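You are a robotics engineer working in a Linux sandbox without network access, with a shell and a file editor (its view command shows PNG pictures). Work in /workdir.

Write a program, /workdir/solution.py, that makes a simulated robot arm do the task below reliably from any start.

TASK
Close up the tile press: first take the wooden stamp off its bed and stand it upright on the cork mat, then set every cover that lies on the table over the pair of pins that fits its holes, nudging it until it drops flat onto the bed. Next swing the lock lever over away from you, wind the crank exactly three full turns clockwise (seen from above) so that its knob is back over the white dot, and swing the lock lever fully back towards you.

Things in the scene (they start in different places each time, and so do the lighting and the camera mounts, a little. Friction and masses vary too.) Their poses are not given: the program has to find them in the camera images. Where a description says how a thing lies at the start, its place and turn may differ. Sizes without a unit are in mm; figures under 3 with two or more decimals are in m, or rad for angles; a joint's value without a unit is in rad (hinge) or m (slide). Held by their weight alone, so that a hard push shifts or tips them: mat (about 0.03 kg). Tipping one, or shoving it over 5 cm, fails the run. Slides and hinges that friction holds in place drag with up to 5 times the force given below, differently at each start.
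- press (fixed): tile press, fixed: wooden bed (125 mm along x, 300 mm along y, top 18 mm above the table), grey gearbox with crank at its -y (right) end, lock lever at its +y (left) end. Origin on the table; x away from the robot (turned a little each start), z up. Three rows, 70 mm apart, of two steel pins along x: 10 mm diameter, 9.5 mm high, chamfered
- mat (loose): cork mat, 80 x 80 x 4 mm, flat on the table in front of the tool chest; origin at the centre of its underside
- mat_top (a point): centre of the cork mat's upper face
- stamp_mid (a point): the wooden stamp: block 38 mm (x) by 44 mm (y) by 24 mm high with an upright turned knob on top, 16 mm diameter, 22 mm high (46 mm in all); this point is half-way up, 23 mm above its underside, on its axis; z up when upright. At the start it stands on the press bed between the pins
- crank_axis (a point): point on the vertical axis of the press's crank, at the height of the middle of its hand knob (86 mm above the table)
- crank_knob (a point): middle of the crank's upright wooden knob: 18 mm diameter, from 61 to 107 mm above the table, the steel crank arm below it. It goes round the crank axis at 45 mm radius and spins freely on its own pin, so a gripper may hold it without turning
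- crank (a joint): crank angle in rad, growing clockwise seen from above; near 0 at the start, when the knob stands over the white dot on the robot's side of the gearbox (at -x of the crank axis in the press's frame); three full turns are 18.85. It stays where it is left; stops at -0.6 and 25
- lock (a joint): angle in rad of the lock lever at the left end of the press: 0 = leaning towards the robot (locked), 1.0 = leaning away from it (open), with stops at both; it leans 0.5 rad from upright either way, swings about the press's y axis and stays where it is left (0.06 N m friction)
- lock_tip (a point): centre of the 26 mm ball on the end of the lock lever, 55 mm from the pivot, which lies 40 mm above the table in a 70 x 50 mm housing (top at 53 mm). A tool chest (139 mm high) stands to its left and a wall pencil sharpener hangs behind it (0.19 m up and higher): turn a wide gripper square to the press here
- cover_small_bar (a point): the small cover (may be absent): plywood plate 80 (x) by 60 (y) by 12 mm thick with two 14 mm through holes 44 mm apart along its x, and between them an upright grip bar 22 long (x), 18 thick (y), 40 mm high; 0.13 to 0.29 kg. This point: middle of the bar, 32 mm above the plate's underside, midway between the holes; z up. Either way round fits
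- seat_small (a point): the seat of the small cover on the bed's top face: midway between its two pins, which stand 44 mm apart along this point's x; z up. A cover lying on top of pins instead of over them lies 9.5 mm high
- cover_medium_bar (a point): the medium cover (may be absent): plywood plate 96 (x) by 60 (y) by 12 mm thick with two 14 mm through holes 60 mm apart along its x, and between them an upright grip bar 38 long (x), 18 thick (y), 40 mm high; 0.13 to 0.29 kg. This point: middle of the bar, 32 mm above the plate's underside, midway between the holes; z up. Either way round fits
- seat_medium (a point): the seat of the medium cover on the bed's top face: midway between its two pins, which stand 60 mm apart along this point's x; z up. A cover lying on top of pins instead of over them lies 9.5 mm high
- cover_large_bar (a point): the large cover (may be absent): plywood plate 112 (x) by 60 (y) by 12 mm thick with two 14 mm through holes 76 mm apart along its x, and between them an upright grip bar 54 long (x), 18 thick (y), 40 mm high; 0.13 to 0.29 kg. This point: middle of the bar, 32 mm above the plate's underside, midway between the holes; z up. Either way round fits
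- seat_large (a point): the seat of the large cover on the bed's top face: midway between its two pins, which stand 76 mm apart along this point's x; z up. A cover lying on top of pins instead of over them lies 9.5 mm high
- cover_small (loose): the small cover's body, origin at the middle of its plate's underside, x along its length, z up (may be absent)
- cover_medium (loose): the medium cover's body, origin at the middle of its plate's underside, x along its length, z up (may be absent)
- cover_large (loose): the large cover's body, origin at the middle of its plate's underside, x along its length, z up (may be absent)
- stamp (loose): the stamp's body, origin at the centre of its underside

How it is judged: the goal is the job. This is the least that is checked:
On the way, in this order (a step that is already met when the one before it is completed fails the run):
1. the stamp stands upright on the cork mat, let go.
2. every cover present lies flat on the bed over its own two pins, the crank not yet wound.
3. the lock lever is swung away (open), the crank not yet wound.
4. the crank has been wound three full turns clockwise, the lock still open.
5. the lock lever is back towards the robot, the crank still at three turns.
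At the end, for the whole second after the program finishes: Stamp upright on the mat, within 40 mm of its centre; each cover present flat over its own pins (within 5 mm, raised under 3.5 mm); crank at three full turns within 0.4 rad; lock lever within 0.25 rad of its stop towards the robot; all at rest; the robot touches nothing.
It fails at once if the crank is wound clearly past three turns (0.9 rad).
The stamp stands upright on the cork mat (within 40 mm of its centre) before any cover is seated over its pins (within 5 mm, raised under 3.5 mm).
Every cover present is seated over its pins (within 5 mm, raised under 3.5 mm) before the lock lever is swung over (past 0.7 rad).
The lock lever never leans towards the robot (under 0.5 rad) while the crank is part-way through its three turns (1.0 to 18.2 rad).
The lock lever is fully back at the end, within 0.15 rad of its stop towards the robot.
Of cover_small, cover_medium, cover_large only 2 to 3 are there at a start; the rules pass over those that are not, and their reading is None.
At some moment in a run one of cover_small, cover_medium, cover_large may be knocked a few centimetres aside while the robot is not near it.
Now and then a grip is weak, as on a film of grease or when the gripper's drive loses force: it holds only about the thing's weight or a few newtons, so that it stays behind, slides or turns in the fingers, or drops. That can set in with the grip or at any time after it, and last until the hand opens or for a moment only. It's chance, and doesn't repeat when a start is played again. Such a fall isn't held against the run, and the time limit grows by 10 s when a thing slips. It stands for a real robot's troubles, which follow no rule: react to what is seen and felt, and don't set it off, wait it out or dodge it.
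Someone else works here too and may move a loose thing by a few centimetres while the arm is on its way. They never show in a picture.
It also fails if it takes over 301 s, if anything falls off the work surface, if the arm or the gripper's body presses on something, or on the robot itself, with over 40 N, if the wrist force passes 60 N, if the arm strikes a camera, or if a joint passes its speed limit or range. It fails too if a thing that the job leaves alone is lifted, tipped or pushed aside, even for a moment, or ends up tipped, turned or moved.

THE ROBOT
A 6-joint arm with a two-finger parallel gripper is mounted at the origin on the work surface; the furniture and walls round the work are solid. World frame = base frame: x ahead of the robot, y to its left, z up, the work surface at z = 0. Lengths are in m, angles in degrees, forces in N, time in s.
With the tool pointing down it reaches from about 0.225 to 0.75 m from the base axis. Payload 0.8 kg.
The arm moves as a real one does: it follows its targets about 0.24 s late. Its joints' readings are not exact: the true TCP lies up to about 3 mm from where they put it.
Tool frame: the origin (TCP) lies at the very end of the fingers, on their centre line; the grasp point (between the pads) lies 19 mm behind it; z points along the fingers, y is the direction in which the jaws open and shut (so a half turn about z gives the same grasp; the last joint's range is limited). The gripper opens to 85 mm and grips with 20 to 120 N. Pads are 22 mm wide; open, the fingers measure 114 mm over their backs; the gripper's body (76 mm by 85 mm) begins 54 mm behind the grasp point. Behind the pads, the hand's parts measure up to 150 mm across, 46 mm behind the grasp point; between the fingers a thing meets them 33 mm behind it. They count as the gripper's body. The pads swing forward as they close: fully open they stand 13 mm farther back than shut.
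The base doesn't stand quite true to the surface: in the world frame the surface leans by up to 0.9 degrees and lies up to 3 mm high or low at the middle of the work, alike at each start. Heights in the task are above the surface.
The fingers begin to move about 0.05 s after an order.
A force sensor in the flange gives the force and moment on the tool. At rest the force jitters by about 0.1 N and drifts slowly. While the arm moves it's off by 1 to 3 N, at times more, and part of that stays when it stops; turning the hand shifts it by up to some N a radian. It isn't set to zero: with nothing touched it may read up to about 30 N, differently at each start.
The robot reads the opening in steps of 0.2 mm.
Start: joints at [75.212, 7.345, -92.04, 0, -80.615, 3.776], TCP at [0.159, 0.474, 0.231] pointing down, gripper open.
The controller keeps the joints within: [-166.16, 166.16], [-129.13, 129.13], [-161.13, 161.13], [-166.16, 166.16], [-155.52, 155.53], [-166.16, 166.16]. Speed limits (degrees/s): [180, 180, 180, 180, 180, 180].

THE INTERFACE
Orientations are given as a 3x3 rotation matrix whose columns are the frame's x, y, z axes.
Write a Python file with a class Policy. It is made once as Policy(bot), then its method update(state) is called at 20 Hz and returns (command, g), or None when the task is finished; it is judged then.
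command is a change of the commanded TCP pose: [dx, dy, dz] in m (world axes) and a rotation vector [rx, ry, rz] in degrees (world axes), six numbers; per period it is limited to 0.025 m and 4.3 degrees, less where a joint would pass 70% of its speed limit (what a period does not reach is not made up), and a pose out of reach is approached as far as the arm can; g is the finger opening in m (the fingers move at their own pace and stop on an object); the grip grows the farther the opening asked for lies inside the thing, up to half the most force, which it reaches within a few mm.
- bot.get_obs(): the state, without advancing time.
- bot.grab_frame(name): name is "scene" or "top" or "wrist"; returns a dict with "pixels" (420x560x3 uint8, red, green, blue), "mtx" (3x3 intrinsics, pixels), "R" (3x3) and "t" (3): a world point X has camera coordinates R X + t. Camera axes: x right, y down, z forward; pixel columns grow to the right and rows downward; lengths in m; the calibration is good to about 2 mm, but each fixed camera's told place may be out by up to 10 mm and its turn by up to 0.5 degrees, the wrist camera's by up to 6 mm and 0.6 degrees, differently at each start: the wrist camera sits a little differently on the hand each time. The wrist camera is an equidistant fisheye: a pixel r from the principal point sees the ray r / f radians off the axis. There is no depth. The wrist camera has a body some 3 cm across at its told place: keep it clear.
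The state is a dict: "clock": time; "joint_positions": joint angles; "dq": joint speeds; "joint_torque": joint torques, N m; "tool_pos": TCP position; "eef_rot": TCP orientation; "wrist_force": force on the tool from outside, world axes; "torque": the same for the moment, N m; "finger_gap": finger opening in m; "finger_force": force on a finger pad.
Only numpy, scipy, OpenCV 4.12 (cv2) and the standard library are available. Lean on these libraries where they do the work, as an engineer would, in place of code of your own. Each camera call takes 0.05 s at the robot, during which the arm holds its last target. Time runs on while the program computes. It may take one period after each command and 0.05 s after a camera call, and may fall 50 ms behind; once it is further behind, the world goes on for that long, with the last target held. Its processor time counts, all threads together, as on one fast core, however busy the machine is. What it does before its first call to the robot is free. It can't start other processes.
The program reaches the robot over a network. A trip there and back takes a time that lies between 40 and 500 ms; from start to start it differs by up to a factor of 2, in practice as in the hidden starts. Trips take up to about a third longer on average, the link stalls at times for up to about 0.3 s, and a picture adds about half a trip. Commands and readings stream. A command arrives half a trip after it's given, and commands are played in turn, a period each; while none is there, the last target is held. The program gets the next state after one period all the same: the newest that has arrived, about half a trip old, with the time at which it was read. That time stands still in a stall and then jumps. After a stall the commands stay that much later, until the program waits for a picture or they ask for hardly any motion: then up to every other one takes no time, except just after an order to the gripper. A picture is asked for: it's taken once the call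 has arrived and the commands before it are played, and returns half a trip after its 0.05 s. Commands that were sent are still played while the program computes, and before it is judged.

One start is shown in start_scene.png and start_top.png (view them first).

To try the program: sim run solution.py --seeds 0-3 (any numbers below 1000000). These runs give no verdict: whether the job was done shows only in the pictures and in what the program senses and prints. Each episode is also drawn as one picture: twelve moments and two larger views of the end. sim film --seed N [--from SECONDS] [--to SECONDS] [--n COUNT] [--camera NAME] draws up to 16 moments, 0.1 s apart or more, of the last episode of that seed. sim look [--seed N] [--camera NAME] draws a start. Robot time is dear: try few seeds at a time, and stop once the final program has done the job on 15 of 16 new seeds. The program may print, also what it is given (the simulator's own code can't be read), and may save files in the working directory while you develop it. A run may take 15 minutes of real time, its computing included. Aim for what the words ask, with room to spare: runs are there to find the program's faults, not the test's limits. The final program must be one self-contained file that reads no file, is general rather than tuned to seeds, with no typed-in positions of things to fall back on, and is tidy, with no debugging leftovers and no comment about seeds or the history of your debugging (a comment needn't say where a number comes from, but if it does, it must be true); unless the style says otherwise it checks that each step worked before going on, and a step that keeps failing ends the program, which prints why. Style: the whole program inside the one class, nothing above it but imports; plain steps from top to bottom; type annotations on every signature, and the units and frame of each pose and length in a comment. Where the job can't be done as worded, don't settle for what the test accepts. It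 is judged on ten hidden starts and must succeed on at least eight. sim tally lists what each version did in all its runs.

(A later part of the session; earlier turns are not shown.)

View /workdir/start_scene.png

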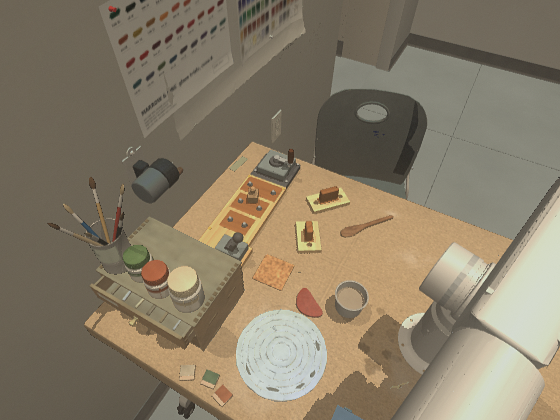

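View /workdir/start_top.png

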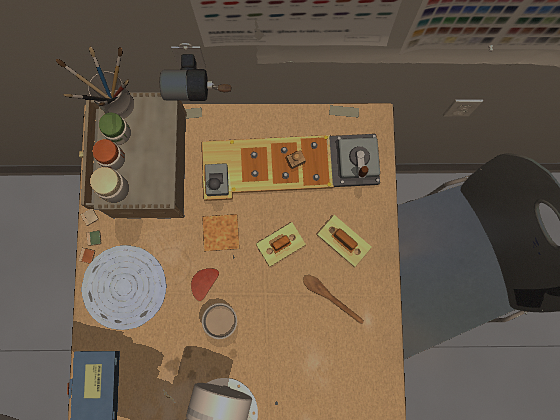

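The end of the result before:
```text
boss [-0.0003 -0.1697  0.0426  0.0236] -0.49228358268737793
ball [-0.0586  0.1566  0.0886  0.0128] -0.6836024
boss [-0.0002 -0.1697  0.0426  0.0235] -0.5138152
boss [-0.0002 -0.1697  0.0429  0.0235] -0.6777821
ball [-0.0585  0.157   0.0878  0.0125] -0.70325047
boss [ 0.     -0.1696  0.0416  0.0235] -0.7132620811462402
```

```bash
cd /workdir; cat > solution.py <<'E'
from types import SimpleNamespace
from typing import Any, Callable, Generator, Optional

import cv2
import numpy as np
from scipy.ndimage import map_coordinates
from scipy.optimize import least_squares
from scipy.spatial.transform import Rotation


class Policy:
    """Closes up the tile press: stamp, covers, lock open, three crank turns, lock shut.

    Lengths are in m, angles in rad, forces in N and times in s unless a comment says otherwise.
    A pose is a 4x4 matrix; `a_from_b` takes b coordinates to a coordinates.
    Press frame: origin on the table under the middle of the six pins, x away from the robot,
        y towards the lock, z the table's normal. Poses and points are in it unless noted.
    Hand frame: the tool frame turned half about x, so z points up, the jaws move along y and
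        the wrist camera sits on the +x side.
    Body frame of a loose thing: origin at the middle of its underside, z up.
    """

    # A stretch of motion: yields one (command, finger opening) a period and returns its result.
    Steps = Generator[tuple[np.ndarray, float], None, Any]

    PERIOD = 0.05  # s
    TOOL_FROM_HAND = np.diag([1.0, -1.0, -1.0, 1.0])

    # The press's own dimensions: m, press frame.
    BED_TOP = 0.018
    PIN_TOP = BED_TOP + 0.0095
    SEAT_Y = {"small": 0.07, "medium": 0.0, "large": -0.07}
    PIN_SPACING = {"small": 0.044, "medium": 0.060, "large": 0.076}
    CRANK_BOSS = np.array([0.0, -0.170, 0.0425])  # centre of the dark disc round the crank axis
    BOSS_RADIUS = 0.0235
    CRANK_RADIUS = 0.045
    LOCK_PIVOT = np.array([-0.032, 0.157, 0.040])
    LEVER_LENGTH = 0.055
    BALL_RADIUS = 0.013

    # Heights of the TCP above the table and finger openings: m.
    TRAVEL_Z = 0.115
    WIDE_OPEN = 0.085

    # Colours as log(R/G) and log(G/B) less the table's, which shadows hardly change. For each
    # material: the ratio in which its edges show best, and boxes (R/G from, to, G/B from, to).
    MATERIALS = {
        "plywood": (1, [(-0.40, 0.07, 0.045, 0.185), (-0.40, -0.15, -0.02, 0.185)]),
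        "red wood": (0, [(0.10, 0.50, 0.13, 0.70)]),
        "cork": (1, [(-0.25, 0.24, 0.11, 0.30)]),
        "stamp wood": (1, [(0.06, 0.20, -0.02, 0.125)]),
        "dark wood": (0, [(0.12, 0.70, -0.20, 0.45)]),
        "steel": (1, [(-0.50, -0.06, -0.60, -0.10)]),
    }

    def __init__(self, bot: Any) -> None:
        self.bot = bot
        self.state = bot.get_obs()
        self.world_from_hand = self.read_hand()  # the commanded pose
        self.opening = self.WIDE_OPEN  # m, commanded
        self.held_width = 0.0  # m, width of the thing in the fingers, 0 when they are empty
        self.world_from_press = np.eye(4)  # in the arm's own reckoning
        self.top_world_from_press = np.eye(4)  # in the top camera's reckoning
        self.wrist_from_told = np.eye(4)  # corrects the wrist camera's told pose
        self.table_colour: dict[str, np.ndarray] = {}  # by camera
        self.shapes = self.build_shapes()
        self.poses: dict[str, np.ndarray] = {}  # loose things as last seen, press frame
        self.covers: list[str] = []  # those present
        self.crank_axis = self.CRANK_BOSS[:2].copy()  # m, press frame
        self.crank_angle = 0.0  # rad, clockwise from the white dot, whole turns included
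        self.steps = self.job()

    def update(self, state: dict) -> Optional[tuple[np.ndarray, float]]:
        self.state = state
        try:
            return next(self.steps, None)
        except RuntimeError as reason:
            print(f"Giving up: {reason}")
            return None

    # ------------------------------------------------------------------ the job

    def job(self) -> Steps:
        self.survey()
        yield from self.calibrate()
        yield from self.place("stamp")
        for cover in self.covers:
            yield from self.place(cover)
        yield from self.check_placed()
        yield from self.swing_lock(0.5)
        yield from self.wind_crank(6 * np.pi)
        yield from self.swing_lock(-0.5)
        self.say("the press is closed up")

    def survey(self) -> None:
        """Finds the press and the loose things roughly, in the top camera's picture."""
        reach_middle = self.pose(0.48, 0.0, 0.0)  # m, world frame
        score, press = self.search(self.look("top"), "press", reach_middle, (0.2, 0.35),
                                   np.radians(np.arange(-20, 21, 2.0)))
        if score < 0.3:
            raise RuntimeError("the press is not in the top camera's picture")
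        self.world_from_press = self.top_world_from_press = press
        view = self.look("top")
        found = {name: self.search_table(view, name) for name in ("mat", *self.SEAT_Y)}
        found["stamp"] = self.search(view, "stamp", self.pose(0, 0, self.BED_TOP), (0.05, 0.1))
        # A cover also resembles the other sizes, so the best match claims each place first.
        for score, name in sorted(((found[name][0], name) for name in found), reverse=True):
            pose = found[name][1]
            if score > 0.35 and all(self.apart(pose, other) > 0.04 for other in self.poses.values()):
                self.poses[name] = pose
        self.covers = [name for name in self.SEAT_Y if name in self.poses]
        if len(self.covers) < 2 or "stamp" not in self.poses or "mat" not in self.poses:
            raise RuntimeError(f"things are missing: only {sorted(self.poses)} were found")
        self.say(f"found the press, the stamp, the mat and the covers {self.covers}")

    def calibrate(self) -> Steps:
        """Fits the press's pose and the wrist camera's mount to several views of the pins."""
        pins = np.array([[side * self.PIN_SPACING[name] / 2, y, self.BED_TOP]
                         for name, y in self.SEAT_Y.items() for side in (-1, 1)])  # m, press frame
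        # Hand poses: m, press frame; yaw, pitch, roll in degrees. Turning the hand reveals the
        # camera's sideways offset, leaning it the offset along the fingers.
        stations = [(-0.05, -0.04, 0.15, 60, 0, 0), (-0.06, 0.0, 0.13, 0, 0, 0),
                    (-0.07, 0.0, 0.13, 0, -22, 0), (-0.03, 0.0, 0.13, -90, 18, 0),
                    (-0.03, 0.04, 0.13, -90, -14, 15), (-0.01, 0.01, 0.13, -135, 0, 0)]
        sightings = []  # (view, pins seen, their pixels)
        clear_of_chest = self.hand()
        clear_of_chest[:2, 3] = (-0.22, 0.1)  # m, press frame
        yield from self.move(clear_of_chest, speed=0.35)
        for x, y, z, *angles in stations:
            yield from self.move(self.pose(x, y, z, *np.radians(angles)))
            yield from self.settle()
            view = self.look("wrist")
            if not sightings:
                _, shift = self.search(view, "press", np.eye(4), (0.04, 0.04),
                                       np.radians([-2.0, 0.0, 2.0]))
            seen, pixels = self.find_pins(view, self.apply(shift, pins))
            sightings.append((view, pins[seen], pixels))

        def misfit(change: np.ndarray) -> np.ndarray:
            """Pixel errors for a change of the mount (first six) and of the press (last six)."""
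            mount, press = self.nudge(change[:6]), shift @ self.nudge(change[6:])
            errors = [self.project(view, points, mount @ view.camera_from_press @ press) - pixels
                      for view, points, pixels in sightings]
            return np.concatenate([np.vstack(errors).ravel(), 0.3 * change[:6] / 0.005])

        fit = least_squares(misfit, np.zeros(12), loss="soft_l1", f_scale=0.5, x_scale=0.01)
        count, error = sum(len(points) for _, points, _ in sightings), np.median(np.abs(fit.fun))
        if count < 14 or error > 1.0:
            raise RuntimeError(f"calibration failed: {count} pins seen, {error:.1f} px off")
        self.wrist_from_told = self.nudge(fit.x[:6])
        self.world_from_press = self.world_from_press @ shift @ self.nudge(fit.x[6:])
        self.say(f"calibrated on {count} pin sightings, {error:.2f} px off")

    def place(self, name: str) -> Steps:
        """Takes the stamp to the mat or a cover to its seat, until it is seen to be there."""
        for _ in range(7):
            yield from self.inspect(name)
            if self.in_place(name):
                self.say(f"{name}: in place")
                return
            if (yield from self.pick(name)):
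                yield from (self.stand_stamp() if name == "stamp" else self.seat_cover(name))
            yield from self.release()
        raise RuntimeError(f"{name}: still not in place after several tries")

    def check_placed(self) -> Steps:
        """Looks once more, from the top camera, that nothing has been moved or overlooked."""
        yield from self.park()
        view = self.look("top")
        for name in ("stamp", *self.covers):
            score, _ = self.search(view, name, self.poses[name], (0.006, 0.006))
            if score < 0.3:
                self.say(f"{name}: may have been moved")
                yield from self.place(name)

    # ------------------------------------------------------------------ stamp and covers

    def inspect(self, name: str) -> Steps:
        """Hovers over a thing and measures its pose, and those of its neighbours in view."""
        for _ in range(3):
            hover = self.grasp_pose(name)
            hover[2, 3] = self.TRAVEL_Z
            yield from self.travel(hover)
            view = self.look("wrist")
            if self.locate(view, name):
                for other in self.poses:
                    if other != name and (other == "mat" or not self.in_place(other)):
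                        self.locate(view, other, least_score=0.55)
                return
            self.say(f"{name}: not where it was, searching the table")
            yield from self.park()
            score, pose = self.search_table(self.look("top"), name)
            if score > 0.2:
                self.poses[name] = pose
        raise RuntimeError(f"{name}: not to be found standing upright anywhere")

    def in_place(self, name: str) -> bool:
        pose = self.poses[name]
        if name == "stamp":
            return self.apart(pose, self.poses["mat"]) < 0.02 and self.tilt(pose) < 0.2
        return bool(self.apart(pose, self.seat(name)) < 0.004 and self.tilt(pose) < 0.07
                    and abs(pose[2, 3] - self.BED_TOP) < 0.0035 and abs(pose[1, 0]) < 0.12)

    def grasp_pose(self, name: str) -> np.ndarray:
        """The hand pose (press frame) that holds the stamp's knob or a cover's bar."""
        pose = self.poses[name]
        if name == "stamp":
            # This heading keeps the hand's wide side off the chest and the lock at the mat.
            yaw = np.radians(-135) - np.arctan2(pose[1, 0], pose[0, 0])
            return pose @ self.pose(0, 0, 0.027, yaw)  # m, body frame
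        if pose[0, 0] < 0:
            pose = pose @ self.pose(0, 0, 0, np.pi)
        # Leaning back keeps the wrist camera away from the wall behind the press.
        return pose @ self.pose(0.002, 0, 0.019, pitch=np.radians(-8))  # m, body frame

    def pick(self, name: str) -> Steps:
        """Grips a thing after a last look from just above it. Returns whether it is held."""
        for _ in range(3):
            before = self.grasp_pose(name)
            above = before @ self.pose(0, 0, 0.04)  # m, hand frame
            yield from self.move(above, speed=0.12)
            yield from self.settle()
            if not self.locate(self.look("wrist"), name):
                return False
            grasp = self.grasp_pose(name)
            if self.apart(grasp, before) < 0.008 and grasp[:3, 0] @ before[:3, 0] > 0.98:
                break
            self.say(f"{name}: has moved")
            yield from self.rise()
        else:
            return False
        yield from self.set_fingers(0.038)
        yield from self.move(grasp @ self.pose(0, 0, 0.036))  # m, hand frame
        if not (yield from self.move(grasp, speed=0.04, force_limit=10.0)):
            self.say(f"{name}: the fingers met something on the way down")
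            return False
        yield from self.settle()
        return (yield from self.grip(name, 0.016 if name == "stamp" else 0.018, squeeze=0.008))

    def stand_stamp(self) -> Steps:
        """Carries the gripped stamp to the mat and lowers it until it stands."""
        hand_from_stamp = yield from self.carry("stamp", self.poses["mat"], height=0.042)
        if hand_from_stamp is None:
            return
        self.locate(self.look("wrist"), "mat", least_score=0.05)
        target = self.hand()
        target[:2, 3] += self.poses["mat"][:2, 3] - self.poses["stamp"][:2, 3]
        yield from self.move(target, speed=0.08)
        standing = target[2, 3] - (target @ hand_from_stamp)[2, 3] + 0.004  # m, TCP height
        target[2, 3] = standing + 0.005
        if (yield from self.move(target, speed=0.04, force_limit=8.0)):
            yield from self.settle()
            target[2, 3] = standing - 0.004
            yield from self.move(target, speed=0.004, force_limit=2.0)
        self.poses["stamp"] = self.hand() @ hand_from_stamp

    def seat_cover(self, name: str) -> Steps:
        """Carries the gripped cover over its pins and lowers it, nudging it if it rests on them."""
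        seat = self.seat(name)
        hand_from_cover = yield from self.carry(name, seat, height=0.046)
        if hand_from_cover is None:
            return
        seated = seat @ np.linalg.inv(hand_from_cover)  # hand pose
        # Sideways nudges, m, press frame: none at first, then round a ring.
        ring = np.array([0, 4, 2, 6, 1, 5, 3, 7]) * np.pi / 4
        for dx, dy in [(0.0, 0.0), *(0.003 * np.c_[np.cos(ring), np.sin(ring)])]:
            over_pins = self.pose(dx, dy, 0.012) @ seated
            if not (yield from self.move(over_pins, speed=0.03, force_limit=10.0)):
                break
            yield from self.settle()
            if (yield from self.move(self.pose(dx, dy, 0.005) @ seated, speed=0.004, force_limit=5.0)):
                yield from self.move(self.pose(dx, dy, -0.002) @ seated, speed=0.004, force_limit=4.0)
            yield from self.settle()
            self.poses[name] = self.hand() @ hand_from_cover
            if self.dropped() or self.poses[name][2, 3] < self.BED_TOP + 0.004:
                break
            self.say(f"{name}: rests on the pins, nudging it")
            yield from self.move(self.pose(0, 0, 0.003) @ self.hand())

    def carry(self, name: str, goal: np.ndarray, height: float) -> Steps:
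        """Lifts the gripped thing and takes it over `goal`, its underside `height` (m) above
        the table, so that a fall is a short one. Returns its pose in the hand frame, or None
        if it has slipped or met something."""
        start = self.poses[name]
        if name != "stamp" and start[0, 0] < 0:
            start = start @ self.pose(0, 0, 0, np.pi)
        hand_from_body = np.linalg.inv(self.hand()) @ start
        goal_yaw = np.arctan2(start[1, 0], start[0, 0]) if name == "stamp" else 0.0
        for waypoint in self.plan_route(name, start, goal, goal_yaw, height):
            arrived = yield from self.move(waypoint @ np.linalg.inv(hand_from_body), speed=0.1,
                                           force_limit=14.0)
            yield from self.settle()
            expected = self.hand() @ hand_from_body
            if self.dropped():
                self.poses[name] = expected
                self.say(f"{name}: slipped out of the fingers")
                return None
            quality, seen = self.fit(self.look("wrist"), name, expected,
                                     spread=(0.01, 0.002, 0.01, 0.01, 0.1, 0.02))
            self.poses[name] = seen
            slide = np.linalg.norm(seen[:3, 3] - expected[:3, 3])  # m
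            if not arrived or quality < 0.3 or slide > 0.008:
                self.say(f"{name}: has slid in the fingers or met something, setting it down")
                yield from self.set_down(seen)
                return None
            hand_from_body = np.linalg.inv(self.hand()) @ seen
        return hand_from_body

    def set_down(self, pose: np.ndarray) -> Steps:
        """Lowers the held thing, now at `pose` (press frame), onto whatever is under it."""
        target = self.hand()
        target[2, 3] -= pose[2, 3] + 0.003
        yield from self.move(target, speed=0.006, force_limit=2.5)

    def plan_route(self, name: str, start: np.ndarray, goal: np.ndarray, goal_yaw: float,
                   height: float) -> list[np.ndarray]:
        """Level body poses (press frame) from over `start` to over `goal` by way of one via
        point: round everything that stands up if there is room, else over it."""
        # Obstacles as discs: x, y, radius, top (m, press frame). The ball's and the knob's
        # radii leave room for the hand.
        discs = [(-0.058, 0.157, 0.04, 0.108), (-0.045, -0.17, 0.04, 0.107)]
        discs += [(x, 0.157, 0.027, 0.053) for x in (-0.045, -0.015)]
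        discs += [(x, -0.14, 0.018, 0.045) for x in (-0.035, -0.012, 0.012, 0.035)]
        for other, pose in self.poses.items():
            if other == "stamp" != name:
                discs.append((*pose[:2, 3], 0.029, pose[2, 3] + 0.046))
            elif other in self.covers and other != name:
                for along in np.array([-1, 0, 1]) * (self.PIN_SPACING[other] - 0.04) / 2:
                    discs.append((*(pose[:2, 3] + along * pose[:2, 0]), 0.012, pose[2, 3] + 0.052))
        discs = np.array(discs)
        half_size = self.shapes[name][0][1][:, :2].max(axis=0)  # m, body frame
        first = np.array([*start[:2, 3], np.arctan2(start[1, 0], start[0, 0])])  # x, y, yaw
        last = np.array([*goal[:2, 3], goal_yaw])
        low, high = np.minimum(first, last), np.maximum(first, last)
        vias = np.stack(np.meshgrid(np.linspace(low[0], high[0], 8),
                                    np.linspace(low[1] - 0.03, high[1] + 0.03, 11),
                                    np.linspace(first[2], last[2], 3)), axis=-1).reshape(-1, 3)
        paths = np.concatenate([np.linspace(first, vias, 14), np.linspace(vias, last, 14)])
        offset = (discs[:, 0] + 1j * discs[:, 1] - (paths[..., :1] + 1j * paths[..., 1:2])) \
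            * np.exp(-1j * paths[..., 2:])  # discs in the body frame, as complex numbers
        room = np.hypot(np.maximum(np.abs(offset.real) - half_size[0], 0),
                        np.maximum(np.abs(offset.imag) - half_size[1], 0)) - discs[:, 2]
        # Whatever is already this near at either end only counts if the route comes nearer.
        in_way = room < np.minimum(0.01, np.minimum(room[0], room[-1]) - 0.002)
        heights = np.where(in_way, discs[:, 3] + 0.015, 0.0).max(axis=(0, 2)).clip(height)
        lengths = np.linalg.norm(np.diff(paths[..., :2], axis=0), axis=-1).sum(axis=0)
        best = np.argmin(10 * heights + lengths - 0.1 * room.min(axis=-1).clip(0, 0.03).mean(axis=0))
        z = max(heights[best], start[2, 3] + 0.01)  # m
        return [self.pose(x, y, z, yaw) for x, y, yaw in (first, vias[best], last)]

    # ------------------------------------------------------------------ lock and crank

    def swing_lock(self, goal: float) -> Steps:
        """Swings the lever to the stop at `goal` (rad from upright, positive away from the
        robot), with its ball caged between the half-open fingers."""
        yaw, roll = np.radians(-90), np.radians(14)  # narrow side to the chest, leaning off the wall
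        for attempt in range(5):
            yield from self.travel(self.pose(self.LOCK_PIVOT[0] - 0.01, self.LOCK_PIVOT[1] + 0.005,
                                             self.TRAVEL_Z + 0.01, yaw, roll=roll))
            view = self.look("wrist")
            leans = np.linspace(-0.6, 0.6, 121)
            score, index = self.find_disc(view, self.ball(leans), self.BALL_RADIUS, is_ball=True)
            if score < 0.2:
                raise RuntimeError("the lock lever's ball is not to be seen")
            lean = leans[index]
            self.say(f"the lock lever leans {lean:+.2f} rad")
            if abs(lean - goal) < 0.07:
                return
            if attempt == 4:
                break
            cage = self.pose(0, 0, 0, yaw, roll=roll) @ self.pose(0, 0, -0.010)  # m, from the ball
            yield from self.set_fingers(0.036)
            around_ball = self.pose(*self.ball(lean)) @ cage
            yield from self.move(around_ball @ self.pose(0, 0, 0.035))  # m, hand frame
            yield from self.settle()
            if (yield from self.move(around_ball, speed=0.03, force_limit=10.0)):
                yield from self.settle()
                # The fingers stand 5 mm off the ball, so the hand has to lead it by as much.
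                lead = self.pose(np.sign(goal) * 0.005, 0, 0)
                resting = np.array(self.state["wrist_force"])
                for to, speed in ((0.0, 0.03), (0.75 * goal, 0.03), (1.06 * goal, 0.005)):
                    if not (yield from self.move(lead @ self.pose(*self.ball(to)) @ cage, speed,
                                                 force_limit=12.0, resting=resting)):
                        break
                yield from self.settle()
                yield from self.move(self.pose(-np.sign(goal) * 0.005, 0, 0) @ self.hand())
            yield from self.move(self.hand() @ self.pose(0, 0, 0.035))  # m, hand frame
        raise RuntimeError("the lock lever does not reach its stop")

    def ball(self, lean: Any) -> np.ndarray:
        """Centre(s) of the lever's ball (m, press frame) at `lean` rad from upright."""
        direction = np.stack([np.sin(lean), np.zeros_like(lean), np.cos(lean)], axis=-1)
        return self.LOCK_PIVOT + self.LEVER_LENGTH * direction

    def wind_crank(self, goal: float) -> Steps:
        """Winds the crank to `goal` (rad), taking a new grip whenever the knob gets away."""
        for attempt in range(8):
            yield from self.travel(self.pose(-0.01, self.CRANK_BOSS[1] + 0.07, 0.135, np.radians(-90)))
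            self.measure_crank(self.look("wrist"))
            self.say(f"the crank stands at {self.crank_angle:.2f} rad")
            if abs(self.crank_angle - goal) < 0.1:
                return
            if attempt == 7:
                break
            grasp = self.knob_grasp(self.crank_angle)
            self.opening = 0.045
            yield from self.move(self.pose(0, 0, 0.055) @ grasp)
            yield from self.settle()
            if (yield from self.move(grasp, speed=0.05, force_limit=10.0)):
                yield from self.settle()
                resting = np.array(self.state["wrist_force"])
                if (yield from self.grip("crank knob", 0.018, squeeze=0.008)):
                    yield from self.turn_knob(goal, resting)
            yield from self.release()
        raise RuntimeError("the crank does not get to three turns")

    def knob(self, angle: Any) -> np.ndarray:
        """x, y of the crank knob (m, press frame) at the crank angle(s) `angle`."""
        return self.crank_axis + self.CRANK_RADIUS * np.stack([-np.cos(angle), np.sin(angle)], axis=-1)

    def knob_grasp(self, angle: float) -> np.ndarray:
        """The hand pose (press frame) on the knob, camera and wrist leaning off the wall."""
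        pads = self.pose(*self.knob(angle), 0.089, np.radians(-160), np.radians(7))
        return pads @ self.pose(0, 0, -0.017)  # m, hand frame

    def turn_knob(self, goal: float, resting: np.ndarray) -> Steps:
        """Leads the gripped knob round to `goal`, yielding to any radial force. `resting` is
        the force reading (N, world axes) with nothing touched."""
        start = self.crank_angle
        give = np.zeros(2)  # m, press frame: how far the hand's circle has yielded
        for share in self.ramp(abs(goal - start) / 0.75):
            yield self.command(self.pose(*give, 0) @ self.knob_grasp(start + share * (goal - start)))
            hand = np.linalg.inv(self.world_from_press) @ self.read_hand()
            radial = hand[:2, 3] - self.knob_grasp(0.0)[:2, 3] + self.knob(0.0) - self.crank_axis
            radial /= np.linalg.norm(radial)
            self.crank_angle += self.wrap(np.arctan2(radial[1], -radial[0]) - self.crank_angle)
            force = self.world_from_press[:3, :3].T @ (self.state["wrist_force"] - resting)
            if self.dropped() or np.linalg.norm(force) > 35.0:
                self.say("the crank knob has slipped in the fingers")
                return
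            give += radial * (force[:2] @ radial) * 4e-6
        yield from self.settle()

    def measure_crank(self, view: SimpleNamespace) -> None:
        """Measures the crank's axis, and its angle within half a turn of the one reckoned."""
        offsets = np.mgrid[-8:9, -8:9, 0:1].reshape(3, -1).T * 0.0004  # m
        score, index = self.find_disc(view, self.CRANK_BOSS + offsets, self.BOSS_RADIUS, is_ball=False)
        if score < 0.15:
            raise RuntimeError("the crank's axis is not to be seen")
        self.crank_axis = (self.CRANK_BOSS + offsets[index])[:2]
        angles = self.crank_angle + np.linspace(-np.pi, np.pi, 360, endpoint=False)
        knobs = np.c_[self.knob(angles), np.zeros(len(angles))]
        surface = self.prism(0, 0, 0.0075, (0.065, 0.08, 0.095, 0.107))
        pixels = self.project(view, knobs[:, None] + surface)
        scores = self.likeness(self.sample(view.ratios, pixels), "dark wood").mean(axis=1)
        quality, pose = self.fit(view, "knob", self.pose(*knobs[np.argmax(scores)]),
                                 spread=(0.01, 0.01, 0.001, 0.001, 0.001, 0.001))
        radial = pose[:2, 3] - self.crank_axis
        if quality < 0.3 or abs(np.linalg.norm(radial) - self.CRANK_RADIUS) > 0.004:
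            raise RuntimeError("the crank's knob is not to be seen")
        self.crank_angle += self.wrap(np.arctan2(radial[1], -radial[0]) - self.crank_angle)

    # ------------------------------------------------------------------ arm and fingers

    def read_hand(self) -> np.ndarray:
        """The hand's pose as the joints report it, world frame."""
        tool = np.eye(4)
        tool[:3, :3], tool[:3, 3] = self.state["eef_rot"], self.state["tool_pos"]
        return tool @ self.TOOL_FROM_HAND

    def hand(self) -> np.ndarray:
        """The hand's commanded pose, press frame."""
        return np.linalg.inv(self.world_from_press) @ self.world_from_hand

    def command(self, pose: np.ndarray) -> tuple[np.ndarray, float]:
        """The one period's command that takes the hand to `pose` (press frame)."""
        old, new = self.world_from_hand, self.world_from_press @ pose
        self.world_from_hand = new
        turn = Rotation.from_matrix(new[:3, :3] @ old[:3, :3].T).as_rotvec(degrees=True)
        return np.r_[new[:3, 3] - old[:3, 3], turn], self.opening

    def ramp(self, duration: float) -> np.ndarray:
        """Shares of a move done after each period: a steady pace with soft ends."""
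        pace = np.convolve(np.ones(int(duration / self.PERIOD) + 1), np.ones(6))
        return np.cumsum(pace) / pace.sum()

    def move(self, pose: np.ndarray, speed: float = 0.25, force_limit: float = 25.0,
             resting: Optional[np.ndarray] = None) -> Steps:
        """Moves the hand straight to `pose` (press frame) at `speed` (m/s). Stops and returns
        False if the thing held drops, or the force differs by `force_limit` from `resting`
        (N, world axes; by default the reading at the outset)."""
        first, last = self.coordinates(self.hand()), self.coordinates(pose)
        distance, turn = np.linalg.norm(last[:3] - first[:3]), np.linalg.norm(last[3:] - first[3:])
        if resting is None:
            resting = np.array(self.state["wrist_force"])
        for share in self.ramp(max(distance / speed, turn / 1.25)):
            yield self.command(self.pose(*(first + share * (last - first))))
            if self.dropped():
                return False
            if np.linalg.norm(self.state["wrist_force"] - resting) > force_limit:
                # The commands run ahead of the arm: take them back to where it met the force.
                first = self.coordinates(self.hand())
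                last = self.coordinates(np.linalg.inv(self.world_from_press) @ self.read_hand())
                for share in (0.25, 0.5, 0.75, 1.0):
                    yield self.command(self.pose(*(first + share * (last - first))))
                return False
        return True

    def settle(self) -> Steps:
        """Waits until the arm has caught up with its commands and stands still."""
        for period in range(40):
            yield np.zeros(6), self.opening
            lag = np.linalg.norm(self.read_hand()[:3, 3] - self.world_from_hand[:3, 3])  # m
            if period >= 6 and lag < 0.001 and np.abs(self.state["dq"]).max() < 0.35:
                return

    def rise(self) -> Steps:
        pose = self.hand()
        if pose[2, 3] < self.TRAVEL_Z:
            pose[2, 3] = self.TRAVEL_Z
            yield from self.move(pose, speed=0.15)

    def travel(self, pose: np.ndarray) -> Steps:
        """Takes the empty hand to `pose` (press frame) over everything, and opens it wide."""
        yield from self.rise()
        self.opening = self.WIDE_OPEN
        if not (yield from self.move(pose)):
            raise RuntimeError("the hand ran into something on its way")
        yield from self.set_fingers(self.WIDE_OPEN)
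        yield from self.settle()

    def park(self) -> Steps:
        """Takes the arm out of the top camera's view of the work."""
        yield from self.rise()
        yaw = np.clip(self.coordinates(self.hand())[3], -1.0, 1.0)
        yield from self.travel(self.pose(-0.25, 0.2, 0.2, yaw))  # m, press frame
        yield from self.travel(self.pose(-0.3, 0.32, 0.22, yaw))

    def set_fingers(self, opening: float) -> Steps:
        """Orders `opening` (m) and waits until the fingers are there or have stopped on a thing."""
        self.opening = opening
        gaps = []  # m, one for each new reading
        clock = self.state["clock"]
        for _ in range(50):
            if abs(self.state["finger_gap"] - opening) < 0.0015:
                return
            yield np.zeros(6), opening
            if self.state["clock"] > clock:
                clock = self.state["clock"]
                gaps.append(self.state["finger_gap"])
            if len(gaps) > 12 and np.ptp(gaps[-4:]) < 0.0003:
                return

    def grip(self, name: str, width: float, squeeze: float) -> Steps:
        """Closes `squeeze` (m) inside a thing `width` (m) wide. Returns whether it is there."""
        yield from self.set_fingers(width - squeeze)
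        gap = self.state["finger_gap"]
        if abs(gap - width) > 0.003:
            self.say(f"{name}: missed, the fingers closed to {gap * 1000:.1f} mm")
            return False
        self.held_width = gap
        return True

    def dropped(self) -> bool:
        return self.state["finger_gap"] < self.held_width - 0.003

    def release(self) -> Steps:
        """Opens just enough to let go without touching the neighbours, and rises."""
        self.held_width = 0.0
        yield from self.settle()
        yield from self.set_fingers(max(0.034, self.opening))
        yield from self.rise()

    # ------------------------------------------------------------------ seeing

    def build_shapes(self) -> dict[str, list[tuple[str, np.ndarray]]]:
        """Each thing as convex parts from the bottom up: material, corners (m, body frame)."""
        shapes = {
            "mat": [("cork", self.box(0, 0.08, 0.08, 0, 0.004))],
            "stamp": [("stamp wood", self.box(0, 0.038, 0.044, 0, 0.024)),
                      ("stamp wood", self.prism(0, 0, 0.007, (0.024, 0.046)))],
            "knob": [("dark wood", self.prism(0, 0, 0.009, (0.062, 0.107)))],
            "press": [],
        }
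        for name, spacing in self.PIN_SPACING.items():
            shapes[name] = [("plywood", self.box(0, spacing + 0.036, 0.06, 0, 0.012)),
                            ("red wood", self.box(0, spacing - 0.018, 0.024, 0.012, 0.0125)),
                            ("red wood", self.box(0, spacing - 0.023, 0.017, 0.012, 0.051))]
            y, top = self.SEAT_Y[name], self.BED_TOP
            shapes["press"].append(("red wood", self.box(y, spacing + 0.036, 0.06, top, top)))
            shapes["press"] += [("steel", self.prism(x, y, 0.008, (top,)))
                                for x in (-spacing / 2, spacing / 2)]
        shapes["press"].append(("steel", self.box(-0.16, 0.12, 0.12, top, top)))
        return shapes

    def look(self, camera: str) -> SimpleNamespace:
        """Takes a picture. Returns it as colour ratios and log brightness, with its camera."""
        frame = self.bot.grab_frame(camera)
        told = np.eye(4)  # camera from world
        told[:3, :3], told[:3, 3] = frame["R"], frame["t"]
        logs = np.log(cv2.GaussianBlur(frame["pixels"].astype(np.float32), (0, 0), 0.7) + 2)
        view = SimpleNamespace(
            matrix=np.asarray(frame["mtx"]), fisheye=camera == "wrist", brightness=logs.mean(axis=2),
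            ratios=logs[..., :2] - logs[..., 1:], usable=np.ones(logs.shape[:2], np.float32),
            camera_from_press=told @ self.top_world_from_press)
        if view.fisheye:
            view.camera_from_press = self.wrist_from_told @ told @ self.world_from_press
            # The black gripper reaches into the lower part of the picture.
            black = ((logs.max(axis=2) < np.log(42)) & (view.ratios[..., 0] < 0.3)).astype(np.uint8)
            black[:230] = 0
            black = cv2.morphologyEx(black, cv2.MORPH_OPEN, np.ones((5, 5)))
            view.usable -= cv2.dilate(black, np.ones((9, 9)))
        if camera not in self.table_colour:
            # Most of the ground within the arm's reach (m, world frame) is bare table.
            ground = np.mgrid[0.25:0.65:0.004, -0.3:0.1:0.004, 0:1].reshape(3, -1).T
            pixels = self.project(view, ground, told)
            colours = self.sample(view.ratios, pixels)[self.sample(view.usable, pixels) > 0.5]
            counts, reds, yellows = np.histogram2d(*colours.T, 100, [(0, 0.8), (0, 0.8)])
            red, yellow = np.unravel_index(cv2.GaussianBlur(counts, (0, 0), 1).argmax(), counts.shape)
            self.table_colour[camera] = np.float32([reds[red], yellows[yellow]]) + 0.004
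        view.ratios -= self.table_colour[camera]
        return view

    def project(self, view: SimpleNamespace, points: np.ndarray,
                camera_from_points: Optional[np.ndarray] = None) -> np.ndarray:
        """Pixels (column, row) of points (m; press frame unless a camera pose is given)."""
        if camera_from_points is None:
            camera_from_points = view.camera_from_press
        local = self.apply(camera_from_points, points)
        off_axis = np.linalg.norm(local[..., :2], axis=-1, keepdims=True) + 1e-12
        depth = local[..., 2:]
        scale = np.arctan2(off_axis, depth) / off_axis if view.fisheye else 1 / depth
        return local[..., :2] * scale * np.diag(view.matrix)[:2] + view.matrix[:2, 2]

    @staticmethod
    def sample(image: np.ndarray, pixels: np.ndarray) -> np.ndarray:
        """Image values at fractional pixels (column, row); zero outside the picture."""
        if image.ndim == 3:
            return np.stack([Policy.sample(image[..., i], pixels) for i in range(image.shape[2])], -1)
        return map_coordinates(image, [pixels[..., 1], pixels[..., 0]], order=1)

    def likeness(self, ratios: np.ndarray, material: str) -> np.ndarray:
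        """How much colours look like a material, from 0 to 1."""
        red, yellow = ratios[..., 0], ratios[..., 1]
        depth = np.max([np.min([red - r0, r1 - red, yellow - y0, y1 - yellow], axis=0)
                        for r0, r1, y0, y1 in self.MATERIALS[material][1]], axis=0)
        return np.clip(0.5 + depth / 0.04, 0, 1)

    def search(self, view: SimpleNamespace, name: str, around: np.ndarray, reach: tuple[float, float],
               yaws: Optional[np.ndarray] = None) -> tuple[float, np.ndarray]:
        """Matches an upright thing's shape to the picture, within `reach` (m along x and y) of
        the pose `around` and at its height. Returns the best score (1 at most) and its pose."""
        if yaws is None:
            yaws = np.radians(np.arange(-90, 90, 7.5))
        parts, cell = self.shapes[name], 0.002  # m
        margin = int(max(np.linalg.norm(corners[:, :2], axis=1).max() for _, corners in parts) / cell) + 8
        rows, columns = (int(distance / cell) + margin for distance in reach)
        face = parts[0][1][:, 2].max()  # m, body frame: the picture is redrawn on this plane
        centre = around[:3, 3] + (0, 0, face)
        grid = centre + cell * np.moveaxis(np.mgrid[-rows:rows + 1, -columns:columns + 1, 0:1], 0, -1)[:, :, 0]
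        pixels = self.project(view, grid)
        ratios, usable = self.sample(view.ratios, pixels), self.sample(view.usable, pixels)
        materials = list(dict.fromkeys(material for material, _ in parts))
        votes = np.stack([(2 * self.likeness(ratios, material) - 1) * usable
                          for material in materials], axis=-1).astype(np.float32)
        sight = centre - np.linalg.inv(view.camera_from_press)[:3, 3]
        parallax = -sight[:2] / sight[2]  # m sideways for each m above the plane
        best = (-np.inf, around)
        for yaw in yaws:
            labels = np.zeros((2 * margin + 1, 2 * margin + 1), np.uint8)
            for material, corners in parts:
                turned = self.apply(self.pose(0, 0, -face, yaw), corners)
                flat = (turned[:, :2] + turned[:, 2:] * parallax) / cell + margin
                hull = cv2.convexHull(np.round(16 * flat[:, ::-1]).astype(np.int32))
                cv2.fillConvexPoly(labels, hull, materials.index(material) + 1, shift=4)
            template = np.stack([labels == i + 1 for i in range(len(materials))], -1).astype(np.float32)
            template[..., 0] -= (cv2.dilate(labels, np.ones((7, 7))) > 0) & (labels == 0)  # a rim of anything else
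            scores = cv2.matchTemplate(votes, template, cv2.TM_CCORR) / np.abs(template).sum()
            _, score, _, (column, row) = cv2.minMaxLoc(scores)
            if score > best[0]:
                best = (score, self.pose(*grid[row + margin, column + margin, :2], around[2, 3], yaw))
        return best

    def search_table(self, view: SimpleNamespace, name: str) -> tuple[float, np.ndarray]:
        """Searches the bed and all of the table in front of it (m, press frame)."""
        return self.search(view, name, self.pose(-0.14, 0, 0), (0.2, 0.28))

    def locate(self, view: SimpleNamespace, name: str, least_score: float = 0.2) -> bool:
        """Updates a thing's pose from a wrist picture, if it shows near its last place."""
        x, y = self.poses[name][:2, 3]
        floor = self.BED_TOP if abs(x) < 0.06 and -0.11 < y < 0.19 else 0.0  # m
        score, pose = self.search(view, name, self.pose(x, y, floor), (0.07, 0.07))
        if score < least_score:
            return False
        tilt = 0.002 if name == "mat" else 0.02 if name == "stamp" else 0.2  # rad
        quality, pose = self.fit(view, name, pose, spread=(0.02, 0.02, tilt / 10, 0.2, tilt, tilt))
        if quality < 0.3:
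            return False
        self.poses[name] = pose
        return True

    def outline(self, view: SimpleNamespace, name: str, pose: np.ndarray) -> list[tuple]:
        """The colour edges a thing at `pose` shows: for each part its material, points along
        the edge (m, body frame), their pixels and the outward normals in the picture."""
        camera_from_body = view.camera_from_press @ pose
        labels = np.zeros(view.usable.shape, np.uint8)
        materials, rims = list(self.MATERIALS), []
        for material, corners in self.shapes[name]:
            local = self.apply(camera_from_body, corners)
            hull = corners[cv2.convexHull(np.float32(local[:, :2] / local[:, 2:]), returnPoints=False)[:, 0]]
            points = np.vstack([np.linspace(a, b, int(np.linalg.norm(b - a) / 0.002) + 1, endpoint=False)
                                for a, b in zip(hull, np.roll(hull, -1, axis=0))])
            pixels = self.project(view, points, camera_from_body)
            cv2.fillPoly(labels, [np.round(pixels).astype(np.int32)], materials.index(material) + 1)
            along = np.roll(pixels, -1, axis=0) - np.roll(pixels, 1, axis=0)
            normals = along[:, ::-1] * (1, -1) / (np.linalg.norm(along, axis=1, keepdims=True) + 1e-9)
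            rims.append((material, points, pixels, normals))
        edges = []
        for material, points, pixels, normals in rims:
            label = materials.index(material) + 1
            shows = ((self.sample(labels, np.round(pixels - 2 * normals)) == label)
                     & (self.sample(labels, np.round(pixels + 2 * normals)) < label)
                     & (self.sample(view.usable, pixels) > 0.5))
            edges.append((material, points[shows], pixels[shows], normals[shows]))
        return edges

    def fit(self, view: SimpleNamespace, name: str, guess: np.ndarray,
            spread: tuple[float, ...]) -> tuple[float, np.ndarray]:
        """Pulls a thing's outline onto the picture's edges. `spread` is how far it may be from
        `guess` (body frame: x, y, z in m; yaw, pitch, roll in rad). Returns the share of the
        outline that lies on an edge, and the pose."""
        change = np.zeros(6)
        for span in (18, 12, 7, 4, 4):  # px searched to either side
            matches, total = [], 0
            steps = np.arange(-span - 3, span + 4)
            for material, points, pixels, normals in self.outline(view, name, guess @ self.pose(*change)):
                across = pixels[:, None] + steps[:, None] * normals[:, None]
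                ratios = self.sample(view.ratios, across)
                like, usable = self.likeness(ratios, material), self.sample(view.usable, across)
                level = ratios[..., self.MATERIALS[material][0]]
                slope = np.abs(level[:, 4:-2] - level[:, 2:-4])
                edge = (like[:, :-6] * (1 - like[:, 6:]) * usable[:, :-6] * usable[:, 6:]
                        * slope / (slope + 0.05))
                index = np.argmax(edge * np.exp(-0.5 * (steps[3:-3] / span) ** 2), axis=1)
                near = np.abs(steps[3:-3] - steps[3:-3][index, None]) <= 2
                weights = near * slope ** 2 + 1e-12
                shift = weights @ steps[3:-3] / weights.sum(axis=1)  # px
                matches.append(np.c_[points, pixels + shift[:, None] * normals, normals][edge.max(axis=1) > 0.15])
                total += len(points)
            matches = np.vstack(matches)
            if len(matches) < 15:
                return 0.0, guess

            def misfit(trial: np.ndarray) -> np.ndarray:
                drawn = self.project(view, matches[:, :3], view.camera_from_press @ guess @ self.pose(*trial))
                return np.r_[((drawn - matches[:, 3:5]) * matches[:, 5:]).sum(axis=1), 2 * trial / spread]

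            def loss(squares: np.ndarray) -> np.ndarray:
                """Cauchy loss on the edges, so that stray ones count little; plain on the guess."""
                values = np.array([np.log1p(squares), 1 / (1 + squares), -1 / (1 + squares) ** 2])
                values[:, -6:] = squares[-6:], np.ones(6), np.zeros(6)
                return values

            result = least_squares(misfit, change, loss=loss, f_scale=span / 4, max_nfev=8,
                                   x_scale=(0.001, 0.001, 0.001, 0.02, 0.02, 0.02))
            change = result.x
        return float((np.abs(result.fun[:-6]) < 1.5).sum() / total), guess @ self.pose(*change)

    def find_pins(self, view: SimpleNamespace, pins: np.ndarray) -> tuple[np.ndarray, np.ndarray]:
        """Which of the pins (m, press frame) show as whole grey discs, and their centre pixels."""
        grey = (view.ratios.sum(axis=2) < 0.05).astype(np.uint8)
        _, _, stats, centres = cv2.connectedComponentsWithStats(grey)
        left, top, width, height, area = stats.T
        whole = ((area > 120) & (area < 900) & (area > 0.7 * width * height)
                 & (np.abs(width - height) < 0.2 * width) & (left > 0) & (top > 0)
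                 & (left + width < grey.shape[1]) & (top + height < grey.shape[0]))
        distances = np.linalg.norm(self.project(view, pins)[:, None] - centres, axis=-1)
        distances[:, ~whole] = np.inf
        seen = distances.min(axis=1) < 24  # px
        return seen, centres[distances.argmin(axis=1)[seen]]

    def find_disc(self, view: SimpleNamespace, centres: np.ndarray, radius: float,
                  is_ball: bool) -> tuple[float, int]:
        """Among `centres` (m, press frame), the best place for a dark level disc or dark ball.
        Returns the contrast round its rim (1 at most) and the index."""
        axes = np.broadcast_to([0.0, 0.0, 1.0], centres.shape)
        if is_ball:
            axes = centres - np.linalg.inv(view.camera_from_press)[:3, 3]
        first = np.cross(axes, (1.0, 0.0, 0.0))
        angles = np.linspace(0, 2 * np.pi, 48, endpoint=False)[:, None]
        rim = np.cos(angles) * first[:, None] + np.sin(angles) * np.cross(axes, first)[:, None] \
            / np.linalg.norm(axes, axis=1)[:, None, None]
        rim /= np.linalg.norm(rim, axis=-1, keepdims=True)
        inner, outer = (self.sample(view.brightness, self.project(view, centres[:, None] + r * rim))
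                        for r in (radius - 0.001, radius + 0.001))
        scores = np.tanh((outer - inner) / 0.25).mean(axis=1)
        return float(scores.max()), int(scores.argmax())

    # ------------------------------------------------------------------ geometry

    def seat(self, name: str) -> np.ndarray:
        """A seated cover's pose, press frame."""
        return self.pose(0, self.SEAT_Y[name], self.BED_TOP)

    @staticmethod
    def pose(x: float, y: float, z: float, yaw: float = 0.0, pitch: float = 0.0,
             roll: float = 0.0) -> np.ndarray:
        matrix = np.eye(4)
        matrix[:3, :3] = Rotation.from_euler("ZYX", (yaw, pitch, roll)).as_matrix()
        matrix[:3, 3] = x, y, z
        return matrix

    @staticmethod
    def nudge(change: np.ndarray) -> np.ndarray:
        return Policy.pose(*change)

    @staticmethod
    def coordinates(pose: np.ndarray) -> np.ndarray:
        """x, y, z (m) and yaw, pitch, roll (rad) of a pose."""
        return np.r_[pose[:3, 3], Rotation.from_matrix(pose[:3, :3]).as_euler("ZYX")]

    @staticmethod
    def apply(pose: np.ndarray, points: np.ndarray) -> np.ndarray:
        return points @ pose[:3, :3].T + pose[:3, 3]

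    @staticmethod
    def apart(first: np.ndarray, second: np.ndarray) -> float:
        """Level distance (m) between two poses."""
        return float(np.linalg.norm(first[:2, 3] - second[:2, 3]))

    @staticmethod
    def tilt(pose: np.ndarray) -> float:
        return float(np.arccos(min(pose[2, 2], 1.0)))

    @staticmethod
    def wrap(angle: float) -> float:
        return (angle + np.pi) % (2 * np.pi) - np.pi

    @staticmethod
    def box(y: float, length: float, width: float, bottom: float, top: float) -> np.ndarray:
        """Corners (m) of a box centred on (0, y), `length` along x and `width` along y."""
        return np.array([(i * length / 2, y + j * width / 2, z)
                         for i in (-1, 1) for j in (-1, 1) for z in (bottom, top)])

    @staticmethod
    def prism(x: float, y: float, radius: float, heights: tuple[float, ...]) -> np.ndarray:
        """Points (m) round an upright cylinder about (x, y), at each of `heights`."""
        return np.array([(x + radius * np.cos(angle), y + radius * np.sin(angle), z)
                         for angle in np.arange(16) * np.pi / 8 for z in heights])

    def say(self, message: str) -> None:
        print(f"{self.state['clock']:6.1f} s  {message}")
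E
cat > off.py <<'E'
import pickle,glob,time,cv2,numpy as np
from solution import Policy
np.set_printoptions(precision=4,suppress=True,linewidth=170)
class Bot:
    def __init__(s,st): s.st=st; s.f=None
    def get_obs(s): return s.st
    def grab_frame(s,n): return s.f
def draw(p,view,img,name,pose,k=1):
    for m,_,px,n in p.outline(view,name,pose):
        for u in px: cv2.circle(img,tuple(np.round((u+.5)*k-.5).astype(int)),0 if k==1 else 1,(0,255,0) if m!='red wood' else (255,255,0),-1)
def C(P): c=Policy.coordinates(P); return np.r_[c[:3]*1000,np.degrees(c[3:])].round(1)
E
cat > t1.py <<'E'
from off import *
fr,log=pickle.load(open('data/hover2.pkl','rb'))
fs=sorted(glob.glob('pics/look_*'),key=lambda s:int(s[10:-4])); fs=fs[:6]+fs[8:]
for f in fs:
    b=Bot(log[0][0]); b.f=dict(fr[0]); b.f['pixels']=cv2.imread(f)[...,::-1].copy()
    p=Policy(b); S=p.search; o=[]
    def s2(*a):
        r=S(*a); o.append(f'{a[1]} {r[0]:.2f}'); return r
    p.search=s2; p.say=lambda m:0
    t=time.process_time(); p.survey(); print(f,p.covers,o,round(time.process_time()-t,2))
ims=[]
for k,x in ((2,np.array([-0.0039,0.001,0.0008,-0.0051,-0.0017,-0.0032,0.5607,-0.1546,0.0176,-0.0046,0.0138,0.0889])),(3,np.array([0.0001,-0.0034,0.0034,-0.0055,-0.0013,-0.0056,0.5502,-0.1437,0.0156,-0.0046,0.0157,-0.0845]))):
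    fr,log=pickle.load(open(f'data/hover{k}.pkl','rb')); b=Bot(log[0][0]); b.f=fr[0]; p=Policy(b); p.survey(); print({n:C(q) for n,q in p.poses.items()})
    p.wrist_from_told=p.pose(*x[:3],*x[5:2:-1]); p.world_from_press=p.pose(*x[6:9],*x[11:8:-1])@p.pose(0,0,-.018)
    for i in (5,3,4,6,7,9,10,14,15):
        b.f=fr[i]; v=p.look('wrist'); img=cv2.resize(fr[i]['pixels'][...,::-1],None,fx=1.6,fy=1.6,interpolation=cv2.INTER_CUBIC)
        for n in p.poses:
            t=time.process_time()
            if p.locate(v,n,0.4): print(i,n,C(p.poses[n]),round(time.process_time()-t,2)); draw(p,v,img,n,p.poses[n],1.6)
        if i in (9,10): p.measure_crank(v); print(p.crank_axis,p.crank_angle)
        if i in (4,7,14): ims.append(img)
cv2.imwrite('m.png',np.hstack([np.vstack(ims[:3]),np.vstack(ims[3:])]))
E
python3 t1.py
```

View /workdir/m.png

```text
Traceback (most recent call last):
  File "/workdir/t1.py", line 10, in <module>
    t=time.process_time(); p.survey(); print(f,p.covers,o,round(time.process_time()-t,2))
                           ~~~~~~~~^^
  File "/workdir/solution.py", line 113, in survey
    raise RuntimeError(f"things are missing: only {sorted(self.poses)} were found")
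RuntimeError: things are missing: only ['large', 'mat', 'medium', 'small'] were found
```

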